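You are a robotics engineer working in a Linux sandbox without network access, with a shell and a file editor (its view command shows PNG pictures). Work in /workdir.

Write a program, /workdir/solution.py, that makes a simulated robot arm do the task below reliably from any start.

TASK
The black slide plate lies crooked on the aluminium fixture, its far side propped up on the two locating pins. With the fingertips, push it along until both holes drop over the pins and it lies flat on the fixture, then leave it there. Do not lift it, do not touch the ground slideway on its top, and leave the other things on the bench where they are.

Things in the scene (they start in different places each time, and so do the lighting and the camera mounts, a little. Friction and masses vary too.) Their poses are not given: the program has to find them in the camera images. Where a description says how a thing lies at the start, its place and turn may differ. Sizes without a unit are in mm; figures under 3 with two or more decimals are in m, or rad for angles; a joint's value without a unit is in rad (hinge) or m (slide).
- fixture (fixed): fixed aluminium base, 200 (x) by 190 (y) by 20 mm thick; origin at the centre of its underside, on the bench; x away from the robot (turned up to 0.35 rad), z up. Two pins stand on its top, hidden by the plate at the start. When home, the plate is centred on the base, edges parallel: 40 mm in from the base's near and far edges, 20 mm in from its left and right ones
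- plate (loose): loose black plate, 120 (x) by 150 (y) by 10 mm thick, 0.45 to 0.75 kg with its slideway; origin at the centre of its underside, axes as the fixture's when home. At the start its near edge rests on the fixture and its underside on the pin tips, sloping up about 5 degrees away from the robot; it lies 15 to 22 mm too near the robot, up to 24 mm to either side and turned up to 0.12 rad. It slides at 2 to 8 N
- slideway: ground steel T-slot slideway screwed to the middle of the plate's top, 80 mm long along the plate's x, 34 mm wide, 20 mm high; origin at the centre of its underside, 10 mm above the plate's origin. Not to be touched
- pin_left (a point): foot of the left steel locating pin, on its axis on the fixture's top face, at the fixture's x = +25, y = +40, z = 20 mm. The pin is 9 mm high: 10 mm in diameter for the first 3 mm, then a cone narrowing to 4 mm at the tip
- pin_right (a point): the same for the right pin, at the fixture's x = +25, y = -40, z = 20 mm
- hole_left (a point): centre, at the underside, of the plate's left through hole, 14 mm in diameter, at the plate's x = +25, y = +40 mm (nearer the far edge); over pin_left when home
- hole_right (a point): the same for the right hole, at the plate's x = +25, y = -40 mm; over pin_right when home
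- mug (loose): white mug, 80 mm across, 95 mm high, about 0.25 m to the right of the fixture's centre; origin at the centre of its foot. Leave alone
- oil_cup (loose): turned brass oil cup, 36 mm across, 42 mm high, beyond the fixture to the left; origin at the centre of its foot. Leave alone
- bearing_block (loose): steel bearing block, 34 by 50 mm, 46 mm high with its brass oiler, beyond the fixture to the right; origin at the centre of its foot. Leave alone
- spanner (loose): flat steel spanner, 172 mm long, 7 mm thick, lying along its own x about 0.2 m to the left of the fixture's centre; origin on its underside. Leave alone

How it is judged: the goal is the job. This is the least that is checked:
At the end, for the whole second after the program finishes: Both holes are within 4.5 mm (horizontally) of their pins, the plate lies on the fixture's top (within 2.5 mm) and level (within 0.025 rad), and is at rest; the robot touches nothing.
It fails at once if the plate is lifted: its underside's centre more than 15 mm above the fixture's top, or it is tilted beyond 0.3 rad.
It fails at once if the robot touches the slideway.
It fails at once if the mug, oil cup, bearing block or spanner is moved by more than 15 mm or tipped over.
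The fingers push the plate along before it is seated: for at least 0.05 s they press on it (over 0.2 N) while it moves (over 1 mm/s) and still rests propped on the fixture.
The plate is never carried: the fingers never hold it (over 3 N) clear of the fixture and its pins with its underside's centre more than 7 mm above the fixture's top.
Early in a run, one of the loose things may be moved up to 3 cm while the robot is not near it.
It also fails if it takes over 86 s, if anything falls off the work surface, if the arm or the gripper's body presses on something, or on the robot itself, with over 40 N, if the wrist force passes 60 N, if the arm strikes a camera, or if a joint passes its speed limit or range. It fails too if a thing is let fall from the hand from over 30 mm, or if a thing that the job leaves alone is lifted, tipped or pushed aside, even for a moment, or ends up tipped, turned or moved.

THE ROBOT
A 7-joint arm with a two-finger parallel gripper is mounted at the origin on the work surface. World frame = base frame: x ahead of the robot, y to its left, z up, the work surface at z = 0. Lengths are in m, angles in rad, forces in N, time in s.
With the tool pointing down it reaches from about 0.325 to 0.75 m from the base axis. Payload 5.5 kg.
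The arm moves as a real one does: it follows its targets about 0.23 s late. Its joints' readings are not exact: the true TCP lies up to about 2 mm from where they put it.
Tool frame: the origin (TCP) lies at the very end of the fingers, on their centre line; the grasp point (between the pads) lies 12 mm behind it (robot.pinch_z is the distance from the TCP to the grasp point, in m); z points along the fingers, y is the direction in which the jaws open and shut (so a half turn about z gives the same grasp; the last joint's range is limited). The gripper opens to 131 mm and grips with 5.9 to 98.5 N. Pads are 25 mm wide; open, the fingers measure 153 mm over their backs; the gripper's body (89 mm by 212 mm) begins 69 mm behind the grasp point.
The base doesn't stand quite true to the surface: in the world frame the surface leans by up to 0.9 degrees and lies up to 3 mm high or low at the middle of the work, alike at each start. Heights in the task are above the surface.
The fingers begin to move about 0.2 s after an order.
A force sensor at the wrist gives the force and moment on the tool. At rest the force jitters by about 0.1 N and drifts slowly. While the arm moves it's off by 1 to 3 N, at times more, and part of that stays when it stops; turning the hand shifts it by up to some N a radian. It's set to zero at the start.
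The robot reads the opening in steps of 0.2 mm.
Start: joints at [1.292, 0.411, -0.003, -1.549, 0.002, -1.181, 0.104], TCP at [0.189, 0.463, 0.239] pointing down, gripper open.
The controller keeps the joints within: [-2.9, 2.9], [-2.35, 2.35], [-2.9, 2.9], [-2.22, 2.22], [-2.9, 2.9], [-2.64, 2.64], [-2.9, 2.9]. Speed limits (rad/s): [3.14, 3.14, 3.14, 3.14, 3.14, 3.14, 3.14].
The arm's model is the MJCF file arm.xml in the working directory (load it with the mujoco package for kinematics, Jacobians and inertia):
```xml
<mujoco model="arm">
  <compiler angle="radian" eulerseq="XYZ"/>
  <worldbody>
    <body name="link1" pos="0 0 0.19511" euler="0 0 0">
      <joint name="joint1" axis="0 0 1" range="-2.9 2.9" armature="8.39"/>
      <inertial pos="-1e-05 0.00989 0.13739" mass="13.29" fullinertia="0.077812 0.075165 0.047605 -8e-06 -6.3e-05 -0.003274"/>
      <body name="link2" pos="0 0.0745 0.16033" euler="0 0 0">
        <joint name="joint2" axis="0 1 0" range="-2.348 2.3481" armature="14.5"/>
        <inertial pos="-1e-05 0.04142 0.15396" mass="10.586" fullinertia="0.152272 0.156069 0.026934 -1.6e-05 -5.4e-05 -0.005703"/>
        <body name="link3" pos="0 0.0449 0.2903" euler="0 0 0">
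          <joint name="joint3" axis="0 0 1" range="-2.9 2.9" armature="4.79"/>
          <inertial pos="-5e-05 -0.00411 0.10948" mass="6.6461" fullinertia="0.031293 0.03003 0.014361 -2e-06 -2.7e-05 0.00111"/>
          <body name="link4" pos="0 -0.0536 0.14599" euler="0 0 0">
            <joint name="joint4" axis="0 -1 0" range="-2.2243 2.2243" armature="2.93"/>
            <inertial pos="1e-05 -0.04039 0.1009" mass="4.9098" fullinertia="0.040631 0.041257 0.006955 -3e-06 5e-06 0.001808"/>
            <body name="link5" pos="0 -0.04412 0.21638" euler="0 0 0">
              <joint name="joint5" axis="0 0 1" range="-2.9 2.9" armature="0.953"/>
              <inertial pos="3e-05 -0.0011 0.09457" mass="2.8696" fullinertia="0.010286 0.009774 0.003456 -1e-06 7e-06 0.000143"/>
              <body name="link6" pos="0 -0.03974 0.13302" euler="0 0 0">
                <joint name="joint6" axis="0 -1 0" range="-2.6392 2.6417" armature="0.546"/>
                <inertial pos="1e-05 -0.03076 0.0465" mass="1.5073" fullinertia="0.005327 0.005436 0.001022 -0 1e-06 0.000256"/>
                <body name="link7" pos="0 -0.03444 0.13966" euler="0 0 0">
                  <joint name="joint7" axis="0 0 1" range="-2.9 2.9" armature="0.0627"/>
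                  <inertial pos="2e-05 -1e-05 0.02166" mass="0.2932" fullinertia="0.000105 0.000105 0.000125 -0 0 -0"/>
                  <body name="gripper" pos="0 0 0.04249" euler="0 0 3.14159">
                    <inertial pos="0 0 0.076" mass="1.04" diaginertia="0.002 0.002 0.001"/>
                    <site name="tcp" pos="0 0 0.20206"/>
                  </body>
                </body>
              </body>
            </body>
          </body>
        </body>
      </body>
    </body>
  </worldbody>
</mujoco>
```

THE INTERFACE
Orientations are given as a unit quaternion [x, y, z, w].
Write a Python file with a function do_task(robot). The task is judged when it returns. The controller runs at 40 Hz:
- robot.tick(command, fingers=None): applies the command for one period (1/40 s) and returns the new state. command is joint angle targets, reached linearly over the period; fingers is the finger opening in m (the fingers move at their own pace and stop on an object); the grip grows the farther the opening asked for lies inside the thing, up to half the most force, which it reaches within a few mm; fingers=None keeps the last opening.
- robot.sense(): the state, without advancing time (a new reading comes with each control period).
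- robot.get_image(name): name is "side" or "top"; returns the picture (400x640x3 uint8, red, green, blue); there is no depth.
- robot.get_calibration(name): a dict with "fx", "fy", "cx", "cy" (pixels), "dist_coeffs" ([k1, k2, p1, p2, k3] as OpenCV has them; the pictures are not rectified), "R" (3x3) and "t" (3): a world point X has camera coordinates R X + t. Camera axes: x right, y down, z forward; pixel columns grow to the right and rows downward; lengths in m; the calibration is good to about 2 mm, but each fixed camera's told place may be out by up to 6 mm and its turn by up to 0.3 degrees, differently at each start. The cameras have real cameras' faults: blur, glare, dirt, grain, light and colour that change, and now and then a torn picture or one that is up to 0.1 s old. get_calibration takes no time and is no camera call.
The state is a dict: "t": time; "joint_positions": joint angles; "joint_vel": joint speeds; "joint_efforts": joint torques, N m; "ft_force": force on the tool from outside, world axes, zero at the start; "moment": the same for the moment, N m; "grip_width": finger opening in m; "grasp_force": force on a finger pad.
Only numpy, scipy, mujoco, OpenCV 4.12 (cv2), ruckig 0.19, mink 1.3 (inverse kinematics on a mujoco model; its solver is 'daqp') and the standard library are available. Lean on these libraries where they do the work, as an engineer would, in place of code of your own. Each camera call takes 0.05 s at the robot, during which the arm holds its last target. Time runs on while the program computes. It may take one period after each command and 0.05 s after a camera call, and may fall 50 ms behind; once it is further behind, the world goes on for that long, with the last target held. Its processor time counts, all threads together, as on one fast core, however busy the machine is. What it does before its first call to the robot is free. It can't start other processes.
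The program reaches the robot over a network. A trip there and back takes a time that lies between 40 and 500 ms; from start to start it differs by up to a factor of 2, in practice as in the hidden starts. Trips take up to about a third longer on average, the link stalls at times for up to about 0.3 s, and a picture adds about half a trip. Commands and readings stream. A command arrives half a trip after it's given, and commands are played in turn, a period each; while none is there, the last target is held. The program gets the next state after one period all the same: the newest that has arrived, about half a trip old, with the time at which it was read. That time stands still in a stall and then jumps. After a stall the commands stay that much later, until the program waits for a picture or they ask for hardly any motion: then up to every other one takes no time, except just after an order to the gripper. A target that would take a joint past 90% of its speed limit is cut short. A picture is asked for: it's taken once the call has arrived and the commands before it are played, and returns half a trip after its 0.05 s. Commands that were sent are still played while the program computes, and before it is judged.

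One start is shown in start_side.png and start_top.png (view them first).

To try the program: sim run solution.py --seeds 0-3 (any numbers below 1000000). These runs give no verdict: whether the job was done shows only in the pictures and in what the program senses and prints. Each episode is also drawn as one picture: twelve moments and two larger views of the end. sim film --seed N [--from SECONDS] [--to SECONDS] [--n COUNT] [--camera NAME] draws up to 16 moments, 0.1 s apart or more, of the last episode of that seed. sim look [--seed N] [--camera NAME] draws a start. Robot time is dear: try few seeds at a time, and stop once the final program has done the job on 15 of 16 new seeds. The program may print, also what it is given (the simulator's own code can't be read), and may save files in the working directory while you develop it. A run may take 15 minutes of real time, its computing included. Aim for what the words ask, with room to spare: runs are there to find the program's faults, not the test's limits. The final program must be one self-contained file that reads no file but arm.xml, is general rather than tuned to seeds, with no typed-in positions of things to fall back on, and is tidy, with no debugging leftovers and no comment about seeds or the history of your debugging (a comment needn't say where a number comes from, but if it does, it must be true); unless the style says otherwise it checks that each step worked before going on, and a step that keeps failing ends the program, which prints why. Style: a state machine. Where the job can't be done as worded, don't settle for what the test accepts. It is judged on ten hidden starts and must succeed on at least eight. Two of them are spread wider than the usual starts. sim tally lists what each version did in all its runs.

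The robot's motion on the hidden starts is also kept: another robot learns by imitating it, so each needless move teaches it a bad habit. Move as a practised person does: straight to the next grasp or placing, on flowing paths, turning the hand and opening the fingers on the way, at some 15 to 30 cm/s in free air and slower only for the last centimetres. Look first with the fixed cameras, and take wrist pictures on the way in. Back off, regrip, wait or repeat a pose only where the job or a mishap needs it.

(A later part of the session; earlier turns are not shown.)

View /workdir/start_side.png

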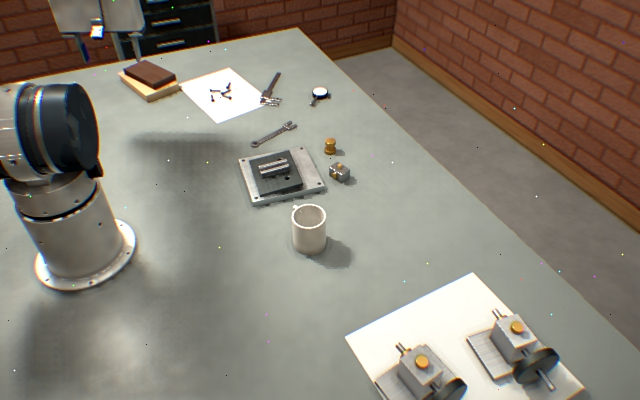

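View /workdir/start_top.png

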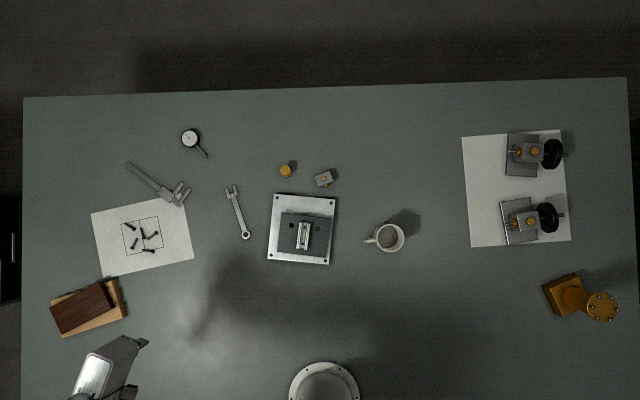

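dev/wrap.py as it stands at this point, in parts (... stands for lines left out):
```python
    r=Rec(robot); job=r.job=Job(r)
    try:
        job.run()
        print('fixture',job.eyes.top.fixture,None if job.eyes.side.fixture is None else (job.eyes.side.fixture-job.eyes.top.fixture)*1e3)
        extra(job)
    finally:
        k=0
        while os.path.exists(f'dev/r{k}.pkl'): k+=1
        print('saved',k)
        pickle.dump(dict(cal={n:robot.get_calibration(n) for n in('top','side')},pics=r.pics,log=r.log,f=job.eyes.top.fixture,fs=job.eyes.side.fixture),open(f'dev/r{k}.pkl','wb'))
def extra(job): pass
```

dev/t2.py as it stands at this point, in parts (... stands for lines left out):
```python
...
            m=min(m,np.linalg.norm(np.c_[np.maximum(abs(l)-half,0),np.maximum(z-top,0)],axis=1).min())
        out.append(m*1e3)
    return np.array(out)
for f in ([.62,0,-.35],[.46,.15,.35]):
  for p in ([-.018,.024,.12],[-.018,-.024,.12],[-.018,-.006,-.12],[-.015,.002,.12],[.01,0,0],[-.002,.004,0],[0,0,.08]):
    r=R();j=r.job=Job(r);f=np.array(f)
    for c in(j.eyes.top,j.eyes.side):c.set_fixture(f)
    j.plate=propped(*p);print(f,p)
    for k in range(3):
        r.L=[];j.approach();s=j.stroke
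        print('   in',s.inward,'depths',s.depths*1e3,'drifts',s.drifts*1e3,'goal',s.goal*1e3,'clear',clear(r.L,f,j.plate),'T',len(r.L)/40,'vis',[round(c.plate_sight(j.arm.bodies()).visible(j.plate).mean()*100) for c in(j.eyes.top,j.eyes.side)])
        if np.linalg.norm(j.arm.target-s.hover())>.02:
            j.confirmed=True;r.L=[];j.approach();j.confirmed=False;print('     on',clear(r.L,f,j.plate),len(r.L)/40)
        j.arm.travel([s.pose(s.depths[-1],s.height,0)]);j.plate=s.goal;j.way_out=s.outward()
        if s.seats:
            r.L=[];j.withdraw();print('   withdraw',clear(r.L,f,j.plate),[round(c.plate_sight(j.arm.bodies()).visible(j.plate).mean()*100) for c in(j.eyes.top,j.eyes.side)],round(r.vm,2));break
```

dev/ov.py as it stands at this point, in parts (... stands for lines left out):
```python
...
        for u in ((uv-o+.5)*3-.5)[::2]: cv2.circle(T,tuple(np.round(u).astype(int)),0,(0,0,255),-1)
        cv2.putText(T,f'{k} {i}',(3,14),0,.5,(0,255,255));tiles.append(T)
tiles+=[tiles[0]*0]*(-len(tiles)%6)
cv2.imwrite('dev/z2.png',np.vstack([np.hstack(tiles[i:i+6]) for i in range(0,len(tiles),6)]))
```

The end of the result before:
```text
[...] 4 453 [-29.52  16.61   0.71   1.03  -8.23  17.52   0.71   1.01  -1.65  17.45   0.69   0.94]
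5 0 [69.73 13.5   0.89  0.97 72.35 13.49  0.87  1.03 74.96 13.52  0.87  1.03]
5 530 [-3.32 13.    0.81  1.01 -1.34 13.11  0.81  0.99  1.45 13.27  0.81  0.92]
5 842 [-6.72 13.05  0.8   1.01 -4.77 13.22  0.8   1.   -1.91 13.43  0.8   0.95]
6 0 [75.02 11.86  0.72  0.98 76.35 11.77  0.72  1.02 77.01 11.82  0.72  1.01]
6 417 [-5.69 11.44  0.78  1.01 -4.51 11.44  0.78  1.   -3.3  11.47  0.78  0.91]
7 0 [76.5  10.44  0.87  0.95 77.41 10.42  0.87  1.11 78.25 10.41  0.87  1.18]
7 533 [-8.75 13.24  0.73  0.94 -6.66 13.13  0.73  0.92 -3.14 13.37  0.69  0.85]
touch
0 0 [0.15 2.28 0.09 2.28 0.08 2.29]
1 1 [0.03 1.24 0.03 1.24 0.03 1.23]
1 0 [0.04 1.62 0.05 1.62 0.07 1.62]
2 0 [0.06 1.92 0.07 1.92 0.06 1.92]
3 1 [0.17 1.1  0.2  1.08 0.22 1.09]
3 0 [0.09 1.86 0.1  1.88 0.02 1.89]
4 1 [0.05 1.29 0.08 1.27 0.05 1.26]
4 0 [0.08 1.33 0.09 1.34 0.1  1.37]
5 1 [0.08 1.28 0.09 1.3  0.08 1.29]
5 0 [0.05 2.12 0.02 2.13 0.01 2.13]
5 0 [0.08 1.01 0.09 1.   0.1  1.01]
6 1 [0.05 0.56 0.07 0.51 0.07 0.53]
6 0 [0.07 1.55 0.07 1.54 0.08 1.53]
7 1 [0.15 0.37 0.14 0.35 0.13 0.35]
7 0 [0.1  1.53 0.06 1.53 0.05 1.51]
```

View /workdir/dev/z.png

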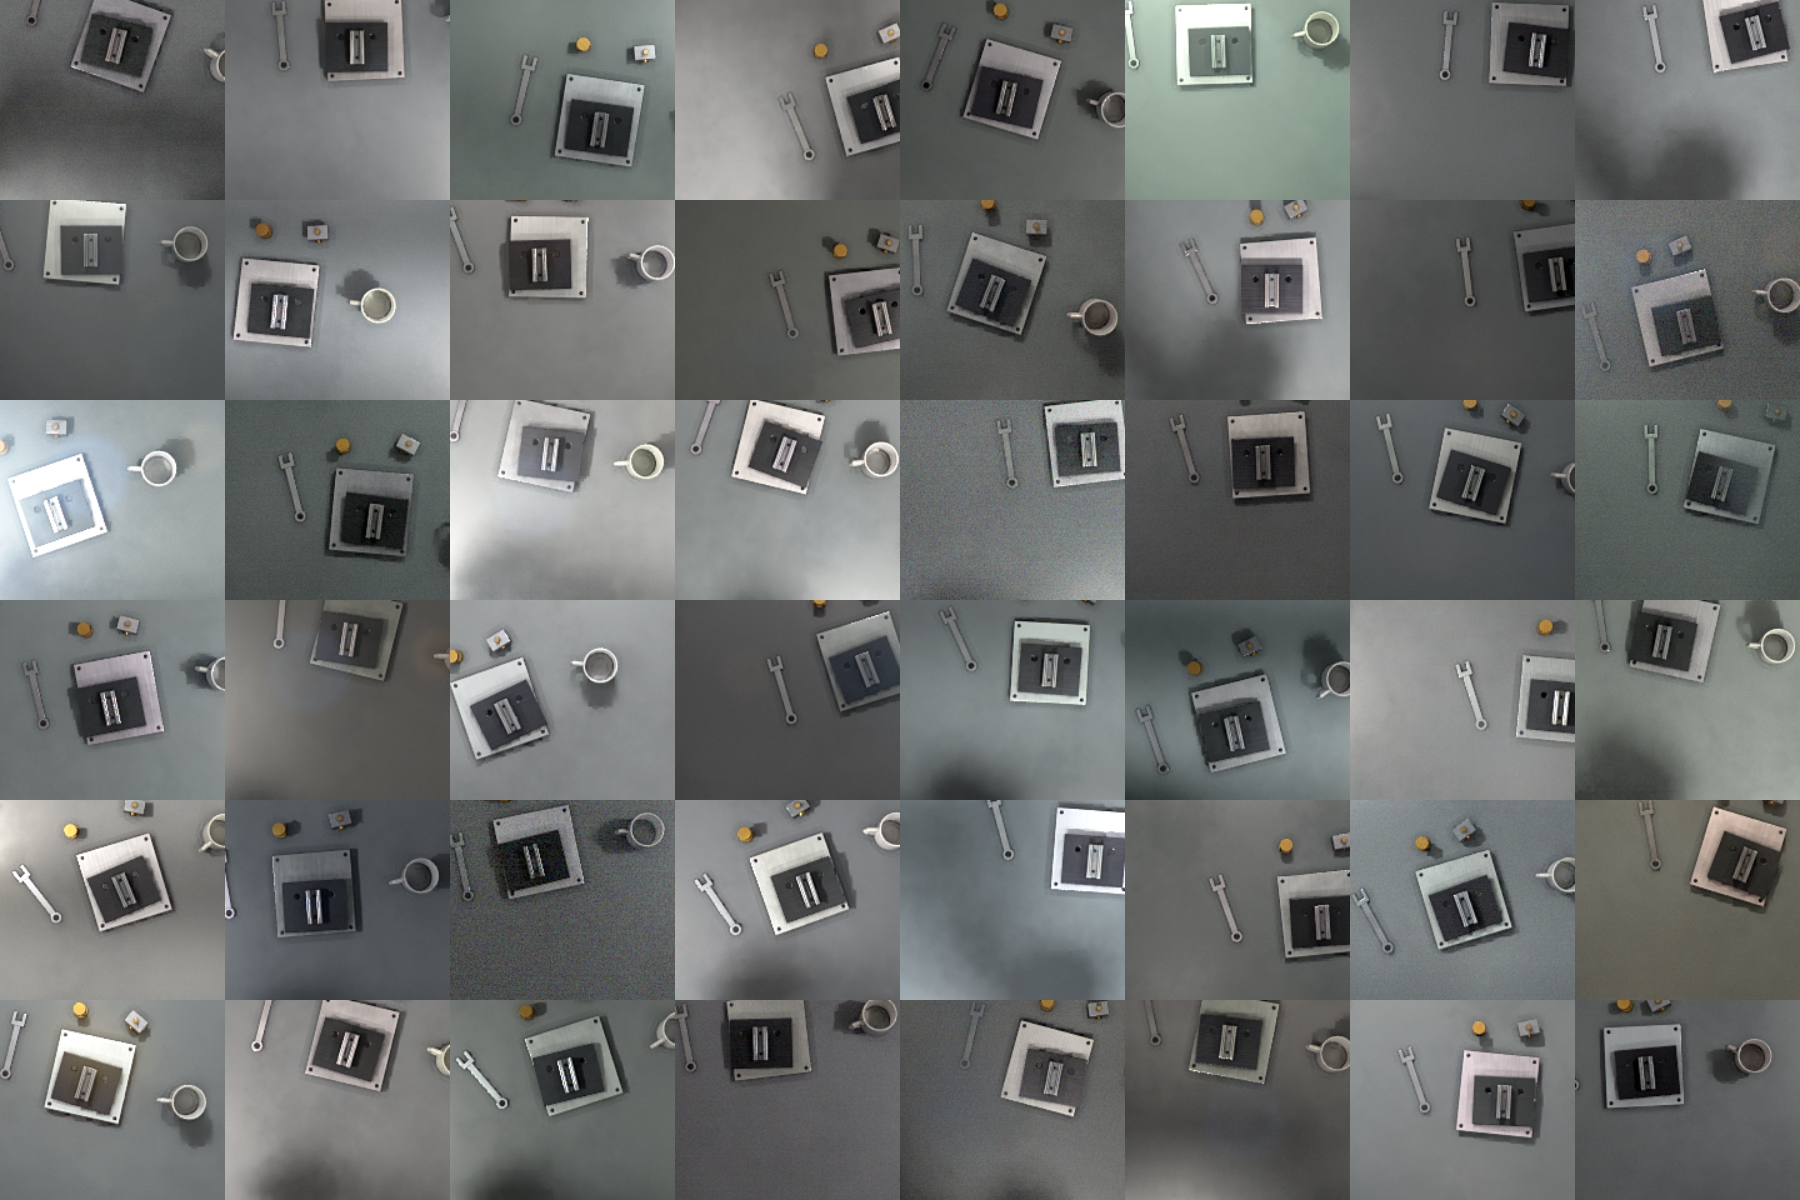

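```bash
cd /workdir; python - <<'E'
s=open('solution.py').read()
def rep(a,b):
    global s
    assert s.count(a)==1,a
    s=s.replace(a,b)
def between(a,b,new):
    global s
    i=s.index(a);j=s.index(b,i);s=s[:i]+new+s[j:]
between('class Camera:','    def shoot','''class Camera:
    """A fixed camera and its latest picture."""

    def __init__(self, robot, name):
        self.robot, self.name = robot, name
        self.cal = robot.get_calibration(name)
        self.eye = -self.cal["R"].T @ self.cal["t"]
        self.grey = self.gradient = self.edges = None

''')
between('    def set_fixture','    def project','')
between('    def mask(','class Sight','''    def mask(self, bodies):
        """The pixels covered by convex bodies, each given by world points."""
        mask = np.zeros(self.grey.shape, np.uint8)
        for points in bodies:
            cv2.fillConvexPoly(mask, cv2.convexHull(np.round(self.project(points)).astype(np.int32)), 1)
        return mask

    def fixture_sight(self, in_front):
        outline = Outline().rectangle(FIXTURE_HALF, 0, -1).dark_discs(SCREWS, SCREW_RADIUS, 0)
        return Sight(self, outline, place_fixture, self.mask(in_front))

    def plate_sight(self, fixture, in_front):
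        # Where a side of the plate faces the camera, the silhouette is its lower edge.
        facing = Outline.NORMALS @ ((self.eye[:2] - fixture[:2]) @ rot2(fixture[2])) > np.tile(PLATE_HALF, 2)
        outline = (Outline().rectangle(PLATE_HALF, np.where(facing, 0, PLATE_THICK), 1)
                   .rectangle(SLIDEWAY_HALF, SLIDEWAY_TOP, -1)
                   .dark_discs(PINS, HOLE_RADIUS, PLATE_THICK))
        return Sight(self, outline, partial(place_plate, fixture), self.mask(in_front))


''')
between('    def trace(self, pose)','def fixture_candidates','''    def trace(self, pose):
        """The outline's pixels, and its unit normals in the picture from the dark side to the bright."""
        uv = self.pixels(pose)
        along = self.pixels(pose, MM * np.cross([0, 0, 1], self.outline.normals)) - uv
        normals = np.stack([-along[..., 1], along[..., 0]], -1) * self.outline.sign[:, None, None]
        return uv, normals / np.linalg.norm(normals, axis=-1, keepdims=True)

    def search(self, pose, reach, turn, step=2 * MM):
        """The best score of the outline on the picture's edges within reach and turn, and its pose."""
        ticks = np.arange(-reach, reach + step / 2, step)
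        shifts = np.stack(np.meshgrid(ticks, ticks), -1).reshape(-1, 2)
        turns = np.linspace(-turn, turn, 2 * round(turn * PLATE_HALF[0] / step) + 1)
        unit = np.eye(len(pose))
        edges = self.camera.edges * (self.mask == 0)[..., None]
        slide = np.array([(self.pixels(pose + MM * e) - self.pixels(pose)).mean((0, 1)) for e in unit[:2]])
        moves = (shifts @ slide / MM).astype(np.float32)[:, None]
        scores = np.zeros((len(turns), len(shifts)))
        for i, angle in enumerate(turns):
            uv, normals = (a[:, 2].astype(np.float32) for a in self.trace(pose + angle * unit[2]))
            scores[i] = sample(edges, uv + moves).reshape(len(shifts), -1) @ normals.ravel() / len(uv)
        i, j = np.unravel_index(scores.argmax(), scores.shape)
        return Match(scores[i, j], pose + shifts[j] @ unit[:2] + turns[i] * unit[2])

    def measure(self, pose):
        """For each visible piece: how far off its edge is in pixels, a weight, its Jacobian and group."""
        uv, normals = self.trace(pose)
        step = 0.25
        offsets = np.arange(-2, 2 + step, step)
        found = sample(self.camera.gradient, uv + offsets[:, None, None, None] * normals, cv2.INTER_CUBIC)
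        profile = (found * normals).sum(-1).mean(-1)
        peak = profile[1:-1].argmax(0) + 1
        before, top, after = (profile[peak + i, np.arange(len(peak))] for i in (-1, 0, 1))
        gap = offsets[peak] + step / 2 * (after - before) / np.maximum(2 * top - before - after, 1e-3)
        weight = np.where(top >= np.maximum(np.maximum(before, after), 0), top ** 2 / (top ** 2 + 36), 0)
        jacobian = np.column_stack([((self.pixels(pose + e) - uv) * normals).sum(-1).mean(-1) / 1e-4
                                    for e in 1e-4 * np.eye(len(pose))])
        seen = ~sample(self.mask, uv, cv2.INTER_NEAREST).any(1)
        return gap[seen], weight[seen], jacobian[seen], self.outline.group[seen]

    def refine(self, pose, slope_spread=()):
        """Robust least-squares fit of the outline to the picture's edges, near the pose."""
        edge_noise, swell_spread = 0.4, 0.25    # pixels
        start, size = pose, len(pose)
        swell = np.zeros(self.outline.group.max() + 1)
        prior = 1 / np.hstack([10 * MM, 10 * MM, 0.1, slope_spread, swell + swell_spread]) ** 2
        for tolerance in (1.0, 0.6, 0.4, 0.3):
            gap, weight, jacobian, group = self.measure(pose)
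            rows = np.hstack([jacobian, np.eye(len(swell))[group]])
            change = np.append(np.zeros(size), swell)
            pull = prior * np.append(start - pose, np.zeros_like(swell))
            for _ in range(4):
                trust = weight / (1 + ((gap - rows @ change) / tolerance) ** 2) ** 2 / edge_noise ** 2
                information = rows.T @ (trust[:, None] * rows) + np.diag(prior)
                change = np.linalg.solve(information, rows.T @ (trust * gap) + pull)
            pose, swell = pose + change[:size], change[size:]
        fitting = (weight > 0.2) & (abs(gap - rows @ change) < 0.5)
        return Fit(pose, np.sqrt(np.diag(np.linalg.inv(information)))[:size], fitting.sum() / max(len(gap), 1))


''')
rep('''class Outline:''','''class Match(NamedTuple):
    score: float
    pose: np.ndarray


class Fit(NamedTuple):
    pose: np.ndarray
    deviation: np.ndarray
    quality: float    # the share of the visible outline that lies on edges

    def is_sound(self):
        return self.quality > 0.4 and (self.deviation[:3] < (1.2 * MM, 1.0 * MM, 0.02)).all()


def best(matches):
    return max(matches, key=lambda match: match.score).pose


class Outline:''')
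rep('from functools import partial\n','from functools import partial\nfrom typing import NamedTuple\n')
rep('1 outside, -1 inside, 0 either','1 outside, -1 inside')
rep('''    best, turn = np.max(scores, 0), np.argmax(scores, 0)''','''    score, turn = np.max(scores, 0), np.argmax(scores, 0)''')
rep('np.unravel_index(best.argmax(), best.shape)','np.unravel_index(score.argmax(), score.shape)')
rep('cv2.circle(best, (int(j), int(i)), 4, float(best.min()), -1)','cv2.circle(score, (int(j), int(i)), 4, float(score.min()), -1)')
rep('np.arange(0.15, 0.95, cell), np.arange(-0.5, 0.55, cell)','np.arange(0.15, 0.95, cell), np.arange(-0.55, 0.55, cell)')
between('class Eyes:','# ---------------------------------------------------------------- arm','''class Eyes:
    """The top camera finds the fixture and the plate on it; the side camera sees if it lies flat."""

    def __init__(self, robot):
        self.top, self.side = Camera(robot, "top"), Camera(robot, "side")
        self.fixture = None

    def find_plate(self, arm_bodies, expected):
        """The plate's pose, or None if a few pictures running do not show it well."""
        for _ in range(MAX_LOOKS):
            self.top.shoot()
            if not self.fixture_in_place(arm_bodies):
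                continue
            sight = self.top.plate_sight(self.fixture, arm_bodies)
            rough = best([sight.search(expected, 8 * MM, 0.1), sight.search(expected, 42 * MM, 0.3, 3 * MM)])
            if hole_offset(rough) > HOLE_RADIUS:
                fit = sight.refine(propped(*rough[:3]), slope_spread=0.002)
            else:
                fit = sight.refine(np.append(rough[:3], 0), slope_spread=0.02)
            if fit.is_sound():
                return fit.pose
        return None

    def fixture_in_place(self, arm_bodies):
        """Finds the fixture. A picture that shows it shifted may be torn, so the next must agree."""
        sight, known = self.top.fixture_sight(arm_bodies), self.fixture
        if known is not None:
            fit = sight.refine(known)
            if fit.is_sound() and np.linalg.norm(fit.pose[:2] - known[:2]) < 1.5 * MM:
                return True
        fit = sight.refine(best(sight.search(pose, 10 * MM, 0.1) for pose in fixture_candidates(self.top)))
        if fit.is_sound():
            self.fixture = fit.pose
        return fit.is_sound() and known is None

    def slope(self, arm_bodies, plate):
        """The plate's slope in the side camera, or None if glare leaves it in doubt."""
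        self.side.shoot()
        sight = self.side.plate_sight(self.fixture, arm_bodies)
        rough = best(sight.search(np.append(plate[:3], slope), 26 * MM, 0) for slope in (0, 0.06))
        fit = sight.refine(rough, slope_spread=0.1)
        return fit.pose[3] if fit.quality > 0.6 and fit.deviation[3] < 0.02 else None


''')
rep('''def is_seated(plate):
    return hole_offset(plate) < SEATED_OFFSET and plate[3] < SEATED_SLOPE


''','')
between('def describe','# ------','''def describe(plate):
    return f"x {plate[0] / MM:.1f} mm, y {plate[1] / MM:.1f} mm, turn {plate[2]:.3f} rad"


''')
rep('SEATED_OFFSET = 3.2 * MM','SEATED_OFFSET = 3.8 * MM')
rep('GAP = 15 * MM ','GAP = 12 * MM ')
rep('TOUCH_FORCE = 0.3','TOUCH_FORCE = 0.28')
# feeler
rep('''    def __init__(self, arm):
        self.arm = arm
''','''    def __init__(self, arm, outward):
        self.arm, self.outward = arm, outward
''')
rep('self.free[-24:]','self.free[-12:]')
rep('np.linalg.norm(self.load[:2]) > TOUCH_FORCE','self.load @ self.outward[:3] > TOUCH_FORCE')
rep('''        feeler = Feeler(self.arm)
        self.way_out = self.stroke.outward()
''','''        self.way_out = self.stroke.outward()
        feeler = Feeler(self.arm, self.way_out)
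''')
rep('while dwell < 0.15:','while dwell < 0.09:')
rep('controls.append(here + 15 * MM * self.way_out + 25 * MM * UP)','controls.append(here + 18 * MM * self.way_out + 8 * MM * UP)')
rep('here + 15 * MM * self.way_out + 85 * MM * UP','here + 15 * MM * self.way_out + 90 * MM * UP')
rep('''        self.data = mujoco.MjData(self.model)
''','''        self.model.joint("joint4").range[1] = -0.3    # the elbow stays bent
        self.data = mujoco.MjData(self.model)
''')
s=s.replace('self.eyes.top.fixture','self.eyes.fixture')
between('    def locate(self)','    def approach','''    def locate(self):
        self.plate = self.eyes.find_plate(self.arm.bodies(), propped(-START_SHORTFALL, 0, 0))
        if self.plate is None:
            raise Failure("the fixture and its plate cannot be made out in the top camera")
        self.report(f"plate found: {describe(self.plate)}")
        return State.APPROACH

''')
rep('self.eyes.find_plate(self.arm.bodies(), self.plate, wide=True)','self.eyes.find_plate(self.arm.bodies(), self.plate)')
rep('''        if is_seated(plate):
            return State.WITHDRAW''','''        if hole_offset(plate) < SEATED_OFFSET:
            return State.WITHDRAW''')
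between('    def verify(self)','    def go_to','''    def verify(self):
        """Seated means both holes over their pins, and no slope to be seen from the side."""
        plate = self.eyes.find_plate(self.arm.bodies(), self.plate)
        if plate is None:
            raise Failure("the plate cannot be made out in the top camera")
        self.plate, self.confirmed = plate, True
        if hole_offset(plate) > SEATED_OFFSET:
            self.report(f"plate not over its pins: {describe(plate)}")
            return State.APPROACH
        slope = self.eyes.slope(self.arm.bodies(), plate)
        if slope is not None and slope > SEATED_SLOPE:
            self.report(f"plate hangs on its pins: {describe(plate)}, slope {slope:.3f} rad")
            return State.APPROACH
        self.report(f"plate seated: {describe(plate)}, slope " + ("not seen" if slope is None else f"{slope:.3f} rad"))
        return State.DONE

''')
rep('the arm hides it from both cameras','the arm hides it from the cameras')
rep('The fixed cameras give the plate\'s pose on the fixture to a fraction of a millimetre, but the\n','The top camera gives the plate\'s pose on the fixture to about a millimetre, but the\n')
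open('solution.py','w').write(s)
w=open('dev/wrap.py').read()
w=w.replace("job.eyes.top.fixture,None if job.eyes.side.fixture is None else (job.eyes.side.fixture-job.eyes.top.fixture)*1e3","job.eyes.fixture").replace("f=job.eyes.top.fixture,fs=job.eyes.side.fixture","f=job.eyes.fixture")
open('dev/wrap.py','w').write(w)
t=open('dev/t2.py').read()
t=t.replace("for c in(j.eyes.top,j.eyes.side):c.set_fixture(f)","j.eyes.fixture=f").replace("[round(c.plate_sight(j.arm.bodies()).visible(j.plate).mean()*100) for c in(j.eyes.top,j.eyes.side)]","vis(j)").replace("def clear","def vis(j):\n    c=j.eyes.top;c.grey=np.zeros((400,640));S=c.plate_sight(j.eyes.fixture,j.arm.bodies());return round(1-sample(S.mask,S.pixels(j.plate),0).any(1).mean(),2),np.round(j.arm.measured()-j.arm.target,4).tolist(),round(j.arm.data.site('tcp').xmat[8],4)\ndef clear").replace("([.62,0,-.35],[.46,.15,.35])","([.69,.22,-.35],[.68,-.2,.4],[.43,0,.35])").replace(",[.01,0,0],[-.002,.004,0],[0,0,.08]","")
open('dev/t2.py','w').write(t)
E
cat > dev/ov.py <<'E'
import sys,pickle,time;sys.path[:0]=['dev','.']
from solution import *
np.set_printoptions(precision=1,suppress=True,linewidth=160)
class R:
    def __init__(s,d): s.d=d;s.n=0
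    def get_calibration(s,n): return s.d['cal'][n]
    def get_image(s,n): s.n+=1;return s.im
tiles=[]
for k in sys.argv[1:]:
    d=pickle.load(open(f'dev/r{k}.pkl','rb'));r=R(d);E=Eyes(r)
    for n,i,im,B,ex in d['pics']:
        r.im=im;r.n=0;t=time.process_time()
        if n=='side':
            if i: print('   slope',E.slope(B,p))
            continue
        p=E.find_plate(B,propped(-.018,0,0) if ex is None else ex);t=time.process_time()-t;c=E.top
        S=c.plate_sight(E.fixture,B);a=S.refine(p,.002);b=c.fixture_sight(B).refine(E.fixture)
        print(k,i,r.n,p*1e3,a.deviation*1e3,'q %.2f'%a.quality,(b.pose-E.fixture)*1e3,'q %.2f t %.2f'%(b.quality,t))
    o=(c.project(place_fixture(E.fixture,np.zeros(3)))-42).astype(int)
    T=cv2.resize(c.robot.d['pics'][-2][2][o[1]:o[1]+84,o[0]:o[0]+84,::-1],None,fx=3.5,fy=3.5,interpolation=2)
    o=(E.side.project(place_fixture(E.fixture,np.zeros(3)))-[56,42]).astype(int)
    T=np.hstack([T,cv2.resize(im[o[1]:o[1]+84,o[0]:o[0]+112,::-1],(306,294),interpolation=2)]);cv2.putText(T,k,(3,14),0,.5,(0,255,255));tiles.append(T)
tiles+=[tiles[0]*0]*(-len(tiles)%3)
cv2.imwrite('dev/z2.png',np.vstack([np.hstack(tiles[i:i+3]) for i in range(0,len(tiles),3)]))
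E
python dev/ov.py 0 1 2 3 4 5 6 7; python dev/t2.py
cat > dev/t4.py <<'E'
import sys,pickle;sys.path[:0]=['dev','.']
from solution import *
np.set_printoptions(precision=1,suppress=True,linewidth=160)
d=pickle.load(open('dev/r0.pkl','rb'))
class R:
    def get_calibration(s,n): return s.cal
    def get_image(s,n): return s.im
for l in open('dev/looks.txt'):
    r=R();r.im=cv2.imread(l.split()[-1])[...,::-1].copy();res=[]
    for dz in (-.03,-.015,0,.015,.03,.045):
        r.cal=dict(d['cal']['top']);r.cal['t']=r.cal['t']+[0,0,dz];E=Eyes(r);E.top.shoot()
        if E.fixture_in_place([]): res.append((E.top.fixture_sight([]).search(E.fixture,0,0).score,dz))
    r.cal=dict(d['cal']['top']);r.cal['t']=r.cal['t']+[0,0,max(res)[1]];E=Eyes(r);p=E.find_plate([],propped(-.018,0,0))
    a=E.top.plate_sight(E.fixture,[]).refine(p,.002)
    print(E.fixture*1e3,'%.2f'%E.top.fixture_sight([]).refine(E.fixture).quality,p*1e3,a.deviation*1e3,'%.2f'%a.quality)
E
python dev/t4.py
```

```text
0 0 1 [-20.1  -3.7 -23.9  85.5] [0.3 0.3 5.8 2. ] q 0.93 [0. 0. 0.] q 1.00 t 0.20
0 98 1 [-19.7  -3.7 -29.8  87.1] [0.5 0.3 8.  2. ] q 0.81 [-0.2 -0.2  0. ] q 1.00 t 0.06
0 262 1 [ 1.2 -1.3 -8.4  6.7] [0.3 0.3 6.2 2. ] q 0.89 [ 0.2 -0.1  0.6] q 1.00 t 0.07
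   slope 0.0005965148342590085
1 0 1 [ -17.6   10.5 -107.4   87.1] [0.3 0.4 5.9 2. ] q 0.81 [-0.  0. -0.] q 0.94 t 0.19
1 98 1 [ -17.6   11.  -105.3   87.3] [0.4 0.4 7.7 2. ] q 0.88 [-0.  -0.3 -0.7] q 0.98 t 0.09
1 279 1 [-15.3   0.6 -11.5  90. ] [0.3 0.3 5.9 2. ] q 0.83 [-0.7  0.5  3. ] q 0.98 t 0.09
1 451 1 [ 1.3 -0.6 -0.7 -0.6] [0.3 0.4 6.  2. ] q 0.80 [ 0.  -0.  -0.7] q 0.97 t 0.09
   slope None
2 0 1 [-20.4  -3.1 -85.1  84.7] [0.5 0.3 7.3 2. ] q 0.69 [ 0. -0. -0.] q 1.00 t 0.19
2 99 1 [-20.2  -3.1 -84.   85.2] [0.4 0.3 7.1 2. ] q 0.70 [-0.1 -0.  -0.3] q 1.00 t 0.09
2 257 1 [ 1.4  0.2 -3.4 -0.4] [0.4 0.3 7.1 2. ] q 0.65 [-0.  -0.1 -0.4] q 1.00 t 0.06
   slope -0.013519376066238396
3 0 1 [ -21.2   -5.6 -110.7   85.5] [0.5 0.4 7.2 2. ] q 0.65 [-0.  0. -0.] q 1.00 t 0.12
3 74 1 [ -21.3   -5.7 -113.2   84.6] [0.5 0.3 7.4 2. ] q 0.70 [0.1 0.  0.3] q 1.00 t 0.07
3 333 1 [-22.9  -1.3 -52.6  82.9] [0.4 0.3 6.8 2. ] q 0.80 [-0.1  0.  -0.2] q 0.94 t 0.06
3 493 1 [ 1.5 -0.8 -3.5 -1.9] [0.3 0.3 6.3 2. ] q 0.87 [0.  0.1 0.3] q 1.00 t 0.06
   slope -0.004428644007633995
4 0 1 [-14.5   6.3 -41.4  89.7] [0.3 0.3 5.9 2. ] q 0.91 [-0.  0. -0.] q 1.00 t 0.12
4 85 1 [-14.3   6.5 -40.6  90.2] [0.3 0.3 6.6 2. ] q 0.90 [-0.   0.6 -0. ] q 1.00 t 0.06
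4 273 1 [-14.3  -0.5  -6.   90.4] [0.3 0.3 5.9 2. ] q 0.85 [ 0.4  0.1 -0.9] q 1.00 t 0.06
4 453 1 [ 2.7  0.  -6.5  6.4] [0.3 0.3 6.  2. ] q 0.87 [ 0.2  0.1 -0.6] q 1.00 t 0.07
   slope -0.021672268409690956
5 0 1 [-18.1  -6.2   1.4  87.2] [0.3 0.3 6.6 2. ] q 0.89 [ 0. -0.  0.] q 1.00 t 0.19
5 87 1 [-18.1  -6.4   0.4  87. ] [0.3 0.3 6.8 2. ] q 0.87 [ 0.   0.1 -0.2] q 1.00 t 0.08
5 360 1 [-18.2  -0.1  -3.6  87. ] [0.3 0.3 6.4 2. ] q 0.87 [-0.1  0.1 -0.5] q 1.00 t 0.08
5 530 1 [ 1.5 -0.1 -2.8  1. ] [0.3 0.3 6.3 2. ] q 0.87 [ 0.1  0.1 -0.3] q 1.00 t 0.09
   slope -0.005008496811375264
5 842 1 [-1.2  0.3 -6.1  0.9] [0.3 0.3 6.5 2. ] q 0.83 [ 0.1  0.1 -0. ] q 1.00 t 0.06
   slope -0.007115774719503857
6 0 1 [-21.   17.4  77.3  84.7] [0.3 0.3 6.  2. ] q 0.80 [-0.  0. -0.] q 0.89 t 0.12
6 82 1 [-20.9  17.4  76.5  84.7] [0.4 0.3 6.4 2. ] q 0.78 [ 0.  -0.1 -0.1] q 0.95 t 0.07
6 254 1 [-21.1  -1.5  -3.9  86.4] [0.5 0.3 7.3 2. ] q 0.65 [ 0.1 -0.5  1.2] q 1.00 t 0.08
6 417 1 [ 0.2  0.3 -1.3 -4.1] [0.4 0.3 6.6 2. ] q 0.80 [-0.2 -0.4  1.2] q 1.00 t 0.08
   slope -0.005857037125076447
7 0 1 [-15.8  -5.4 -32.1  88.8] [0.3 0.3 6.2 2. ] q 0.80 [ 0.  0. -0.] q 1.00 t 0.16
7 85 1 [-15.8  -5.4 -32.5  89. ] [0.3 0.3 6.1 2. ] q 0.83 [ 0.   0.  -0.4] q 1.00 t 0.06
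7 348 1 [-16.3   0.1   1.8  89. ] [0.3 0.3 6.  2. ] q 0.89 [-0.1 -0.1 -0.2] q 1.00 t 0.05
7 533 1 [ 2.2  0.5 -5.6  3.9] [0.3 0.3 6.1 2. ] q 0.83 [ 0.1 -0.  -0.1] q 1.00 t 0.06
   slope -0.008153902179372823
[ 0.7  0.2 -0.3] [-0.018, 0.024, 0.12]
   in [ 0. -1.] depths [29.] drifts [9.3] goal [-18.    0.    0.   87.2] clear [39.6 78.8] T 2.45 vis (np.float64(0.89), [-0.0002, -0.0001, -0.0, 0.0], np.float64(-1.0))
   in [1. 0.] depths [13. 18.] drifts [0. 0.] goal [0. 0. 0. 0.] clear [ 6.3 23.4] T 1.65 vis (np.float64(1.0), [0.0, 0.0, -0.0, 0.0], np.float64(-1.0))
   withdraw [14.2 41. ] (np.float64(1.0), [-0.0, -0.0, -0.0, 0.0], np.float64(-1.0)) 3.07
[ 0.7  0.2 -0.3] [-0.018, -0.024, 0.12]
   in [0. 1.] depths [29.] drifts [9.3] goal [-18.    0.    0.   87.2] clear [141.2 145.1] T 2.2 vis (np.float64(1.0), [0.0, -0.0, -0.0, 0.0], np.float64(-1.0))
     on [41.4 75.3] 1.475
   in [1. 0.] depths [13. 18.] drifts [0. 0.] goal [0. 0. 0. 0.] clear [ 4.8 24.4] T 1.65 vis (np.float64(1.0), [0.0, 0.0, -0.0, -0.0], np.float64(-1.0))
   withdraw [14.2 41. ] (np.float64(1.0), [0.0, -0.0, -0.0, 0.0], np.float64(-1.0)) 1.41
[ 0.7  0.2 -0.3] [-0.018, -0.006, -0.12]
   in [0. 1.] depths [7.5] drifts [-3.2] goal [-18.    0.  -79.8  87.2] clear [171.4 178.3] T 2.075 vis (np.float64(1.0), [-0.0, 0.0, 0.0, 0.0], np.float64(-1.0))
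     on [41.2 77.9] 1.5
   in [1. 0.] depths [17.7 22.7] drifts [-5. -5.] goal [0. 0. 0. 0.] clear [ 4.2 23.7] T 1.675 vis (np.float64(1.0), [-0.0, 0.0, -0.0, -0.0], np.float64(-1.0))
   withdraw [14.2 41. ] (np.float64(1.0), [0.0, 0.0, -0.0, 0.0], np.float64(-1.0)) 1.35
[ 0.7  0.2 -0.3] [-0.015, 0.002, 0.12]
   in [1. 0.] depths [14.1 21.9] drifts [2.7 5.6] goal [0. 0. 0. 0.] clear [55.6 74.3] T 2.325 vis (np.float64(0.98), [-0.0, -0.0, 0.0, -0.0], np.float64(-1.0))
   withdraw [14.2 41. ] (np.float64(1.0), [0.0, 0.0, -0.0, 0.0], np.float64(-1.0)) 0.51
[ 0.7 -0.2  0.4] [-0.018, 0.024, 0.12]
   in [ 0. -1.] depths [29.] drifts [9.3] goal [-18.    0.    0.   87.2] clear [44.1 80.1] T 3.0 vis (np.float64(0.22), [0.0, -0.0, -0.0, -0.0], np.float64(-1.0))
   in [1. 0.] depths [13. 18.] drifts [0. 0.] goal [0. 0. 0. 0.] clear [ 3.2 28.7] T 1.65 vis (np.float64(0.44), [0.0, -0.0, 0.0, 0.0], np.float64(-1.0))
   withdraw [ 4.6 40.9] (np.float64(0.78), [0.0, -0.0, -0.0, 0.0], np.float64(-1.0)) 1.42
[ 0.7 -0.2  0.4] [-0.018, -0.024, 0.12]
   in [0. 1.] depths [29.] drifts [9.3] goal [-18.    0.    0.   87.2] clear [78.7 86.2] T 3.25 vis (np.float64(0.0), [-0.0, 0.0, -0.0, 0.0], np.float64(-1.0))
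     on [46.2 65.3] 1.3
   in [1. 0.] depths [13. 18.] drifts [0. 0.] goal [0. 0. 0. 0.] clear [ 0.  29.8] T 1.65 vis (np.float64(0.44), [0.0, -0.0, 0.0, -0.0], np.float64(-1.0))
   withdraw [ 4.6 40.9] (np.float64(0.78), [0.0, -0.0, -0.0, 0.0], np.float64(-1.0)) 14.87
[ 0.7 -0.2  0.4] [-0.018, -0.006, -0.12]
   in [0. 1.] depths [7.5] drifts [-3.2] goal [-18.    0.  -79.8  87.2] clear [84.6 92.1] T 3.175 vis (np.float64(0.13), [0.0, -0.0, -0.0, 0.0], np.float64(-1.0))
     on [46.1 64.7] 1.325
   in [1. 0.] depths [17.7 22.7] drifts [-5. -5.] goal [0. 0. 0. 0.] clear [ 0. 29.] T 1.675 vis (np.float64(0.43), [0.0, 0.0, -0.0, -0.0], np.float64(-1.0))
   withdraw [ 4.6 40.9] (np.float64(0.78), [0.0, -0.0, -0.0, 0.0], np.float64(-1.0)) 1.61
[ 0.7 -0.2  0.4] [-0.015, 0.002, 0.12]
   in [1. 0.] depths [14.1 21.9] drifts [2.7 5.6] goal [0. 0. 0. 0.] clear [59.2 75.3] T 3.425 vis (np.float64(0.54), [0.0, 0.0, 0.0, -0.0], np.float64(-1.0))
   withdraw [ 4.6 40.9] (np.float64(0.78), [0.0, -0.0, 0.0, 0.0], np.float64(-1.0)) 0.78
[0.4 0.  0.3] [-0.018, 0.024, 0.12]
   in [ 0. -1.] depths [29.] drifts [9.3] goal [-18.    0.    0.   87.2] clear [41.5 79.4] T 2.05 vis (np.float64(0.8), [-0.0, 0.0, -0.0, -0.0], np.float64(-1.0))
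   in [1. 0.] depths [13. 18.] drifts [0. 0.] goal [0. 0. 0. 0.] clear [ 5.4 25.8] T 1.65 vis (np.float64(1.0), [0.0, -0.0, 0.0, 0.0], np.float64(-1.0))
   withdraw [ 7.3 40.9] (np.float64(0.83), [0.0, 0.0, -0.0, -0.0], np.float64(-1.0)) 1.34
[0.4 0.  0.3] [-0.018, -0.024, 0.12]
   in [0. 1.] depths [29.] drifts [9.3] goal [-18.    0.    0.   87.2] clear [93.3 90.5] T 2.3 vis (np.float64(0.83), [-0.0, 0.0, 0.0, 0.0], np.float64(-1.0))
     on [43.5 67.5] 1.375
   in [1. 0.] depths [13. 18.] drifts [0. 0.] goal [0. 0. 0. 0.] clear [ 2.5 26.9] T 1.65 vis (np.float64(1.0), [0.0, -0.0, 0.0, 0.0], np.float64(-1.0))
   withdraw [ 7.3 40.9] (np.float64(0.83), [-0.0, 0.0, 0.0, -0.0], np.float64(-1.0)) 2.08
[0.4 0.  0.3] [-0.018, -0.006, -0.12]
   in [0. 1.] depths [7.5] drifts [-3.2] goal [-18.    0.  -79.8  87.2] clear [94.9 88.8] T 2.25 vis (np.float64(0.91), [0.0, -0.0, 0.0, 0.0], np.float64(-1.0))
     on [43.5 65.6] 1.375
   in [1. 0.] depths [17.7 22.7] drifts [-5. -5.] goal [0. 0. 0. 0.] clear [ 1.4 26.2] T 1.675 vis (np.float64(1.0), [0.0, -0.0, 0.0, 0.0], np.float64(-1.0))
   withdraw [ 7.3 40.9] (np.float64(0.83), [-0.0, 0.0, -0.0, -0.0], np.float64(-1.0)) 2.12
[0.4 0.  0.3] [-0.015, 0.002, 0.12]
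   in [1. 0.] depths [14.1 21.9] drifts [2.7 5.6] goal [0. 0. 0. 0.] clear [57.2 65.9] T 2.525 vis (np.float64(1.0), [0.0, -0.0, 0.0, 0.0], np.float64(-1.0))
   withdraw [ 7.3 40.9] (np.float64(0.83), [-0.0, 0.0, 0.0, -0.0], np.float64(-1.0)) 1.23
[ 649.3    5.1 -324.8] 0.98 [-16.3   4.7  87.9  88.8] [0.4 0.3 7.  2. ] 0.78
[655.2 -40.4  58.3] 0.89 [-21.1  20.  -31.4  84.7] [0.4 0.3 7.1 2. ] 0.89
[ 456.5  -67.3 -136.5] 0.94 [-17.6  -1.9  13.2  87.1] [0.3 0.3 5.8 2. ] 0.80
[ 490.5 -187.8  282.7] 0.84 [-17.4 -18.1  39.8  87.1] [0.4 0.4 7.5 2. ] 0.67
[ 531.2   24.8 -275.4] 0.98 [-22.5   5.3  63.2  83.9] [0.3 0.3 6.  2. ] 0.83
[641.3  86.2  44.4] 1.00 [-20.3 -12.7  12.1  84.6] [0.4 0.3 6.8 2. ] 0.94
[ 643.9 -138.2  -25.4] 0.91 [-15.6 -16.9 -74.3  89.7] [0.3 0.4 6.7 2. ] 0.83
[ 687.1 -116.4  162.4] 0.88 [-19.  -19.3 114.2  87.2] [0.3 0.3 6.5 2. ] 0.91
[648.   94.7 -66.9] 0.86 [-21.3 -17.9  83.7  84.7] [0.4 0.3 7.3 2. ] 0.74
[494.8 173.7 -83.7] 0.95 [-17.5 -13.3   2.2  87. ] [0.4 0.3 6.5 2. ] 0.76
[609.6  60.8  -6.1] 0.86 [-20.9  18.8  45.4  84.6] [0.3 0.3 6.9 2. ] 0.83
[ 478.4 -183.1  123.6] 0.89 [-17.2 -19.  105.   87.1] [0.4 0.3 7.4 2. ] 0.63
[ 543.6   62.8 -299.3] 0.95 [-22.7   0.1 -57.8  83.9] [0.4 0.3 6.5 2. ] 0.70
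[552.  -82.9  94.2] 0.88 [-18.3  25.1 -78.7  87.2] [0.3 0.3 6.3 2. ] 0.93
[ 589.6 -209.9  150.5] 0.97 [-17.2   7.7  -3.9  87.2] [0.4 0.4 7.4 2. ] 0.72
[458.8  47.4 252.6] 0.86 [-22.5 -17.5 -26.7  84.7] [0.4 0.3 7.  2. ] 0.74
[489.6 156.7 344.1] 0.98 [-17.7   6.4  12.6  87.2] [0.3 0.4 6.8 2. ] 0.67
[476.  -59.3 -77. ] 0.92 [-18.7  -8.8 -31.8  87.1] [0.4 0.3 7.1 2. ] 0.65
[ 638.1   71.8 -198.8] 0.94 [-20.4 -21.1  99.6  87.1] [0.5 0.3 7.5 2. ] 0.65
[ 635.9   48.9 -218.9] 0.91 [ -16.5  -21.8 -115.7   87.1] [0.4 0.3 7.  2. ] 0.80
[ 648.3 -157.4  130.1] 1.00 [-18.1   3.9 -30.   87.2] [0.3 0.3 6.7 2. ] 0.78
[615.7 -50.9  79.5] 0.95 [-18.4  13.9 -18.6  87.1] [0.5 0.4 7.3 2. ] 0.63
[ 564.6   -7.4 -182.2] 1.00 [ -17.     0.3 -106.2   88.9] [0.3 0.3 6.  2. ] 0.81
[ 563.6  -78.5 -203.6] 0.95 [-20.6  15.5 -52.1  84.7] [0.4 0.4 8.  2. ] 0.65
[508.5   8.7 194.9] 0.84 [-17.7  22.6  16.7  87.1] [0.3 0.3 6.5 2. ] 0.78
[ 669.8  -20.1 -226.7] 0.94 [-22.6  15.   84.   84.6] [0.5 0.4 8.5 2. ] 0.67
[480.1 178.4 357.7] 0.88 [-21.4 -17.  100.7  84.7] [0.4 0.3 6.8 2. ] 0.76
[ 601.8 -165.2  315.8] 0.97 [-20.4   5.4  74.1  85.5] [0.5 0.3 7.8 2. ] 0.63
[596.5 -68.3 -42.1] 0.94 [-18.1   1.  -22.2  87.2] [0.3 0.3 6.1 2. ] 0.93
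[446.2  20.5 261.2] 0.91 [-17.   14.1 -36.5  87.1] [0.3 0.3 6.7 2. ] 0.85
[ 509.8 -210.6  -81.4] 0.88 [-16.8  -1.6   1.6  88.9] [0.3 0.4 6.  2. ] 0.72
[ 663.5   60.  -203.3] 0.86 [-23.   23.4  18.9  82.4] [0.4 0.3 8.  2. ] 0.74
[546.8  -4.  308.9] 1.00 [-16.3   6.6 107.2  88.8] [0.4 0.4 7.6 2. ] 0.63
[519.2  81.   94. ] 0.95 [-29.4   0.2 -14.7  78.1] [0.3 0.4 6.7 2. ] 0.78
[621.6  85.2 221. ] 0.89 [-20.9  14.1  38.7  84.7] [0.3 0.4 6.6 2. ] 0.81
[544.7  -4.5 353.3] 1.00 [-20.1 -13.7   6.4  84.7] [0.3 0.4 6.8 2. ] 0.89
[ 627.7 -171.5  -66.9] 0.98 [-25.1  -2.6   5.2  80.9] [0.3 0.3 6.  2. ] 0.91
[ 472.4 -179.4  114.1] 0.98 [-19.5  -0.7 -36.   87.2] [0.3 0.3 6.3 2. ] 0.76
[504.5  21.1 306. ] 1.00 [-21.1   1.3  49.5  85.4] [0.4 0.3 6.9 2. ] 0.65
[ 612.6 -100.  -280.6] 0.89 [-15.3 -18.7 -70.6  89.7] [0.4 0.3 7.  2. ] 0.70
[ 560.1   81.9 -204.4] 1.00 [-18.4   3.3 -67.3  87.1] [0.4 0.3 6.7 2. ] 0.74
[ 644.9  -10.7 -223. ] 1.00 [-19.5   5.6 -52.6  85.5] [0.4 0.3 6.7 2. ] 0.72
[588.4  -3.5 321.1] 0.86 [-16.8  20.5 -58.3  87.1] [0.3 0.4 6.6 2. ] 0.74
[660.6  73.2 133. ] 0.86 [-17.5  19.6 -93.9  87.1] [0.3 0.3 6.2 2. ] 0.89
[ 582.5  -61.2 -247.3] 0.91 [-21.5 -19.4  75.2  84.7] [0.6 0.4 7.8 2. ] 0.56
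[ 658.5   34.8 -168.4] 0.92 [-15.2   9.6  62.1  89.8] [0.4 0.4 7.3 2. ] 0.81
[518.5 -63.7 -86.6] 0.92 [-15.1 -14.4  51.9  89.7] [0.4 0.3 6.8 2. ] 0.76
[585.6 133.8  65.5] 0.98 [-17.4 -10.   44.4  87.1] [0.3 0.4 6.1 2. ] 0.76
```

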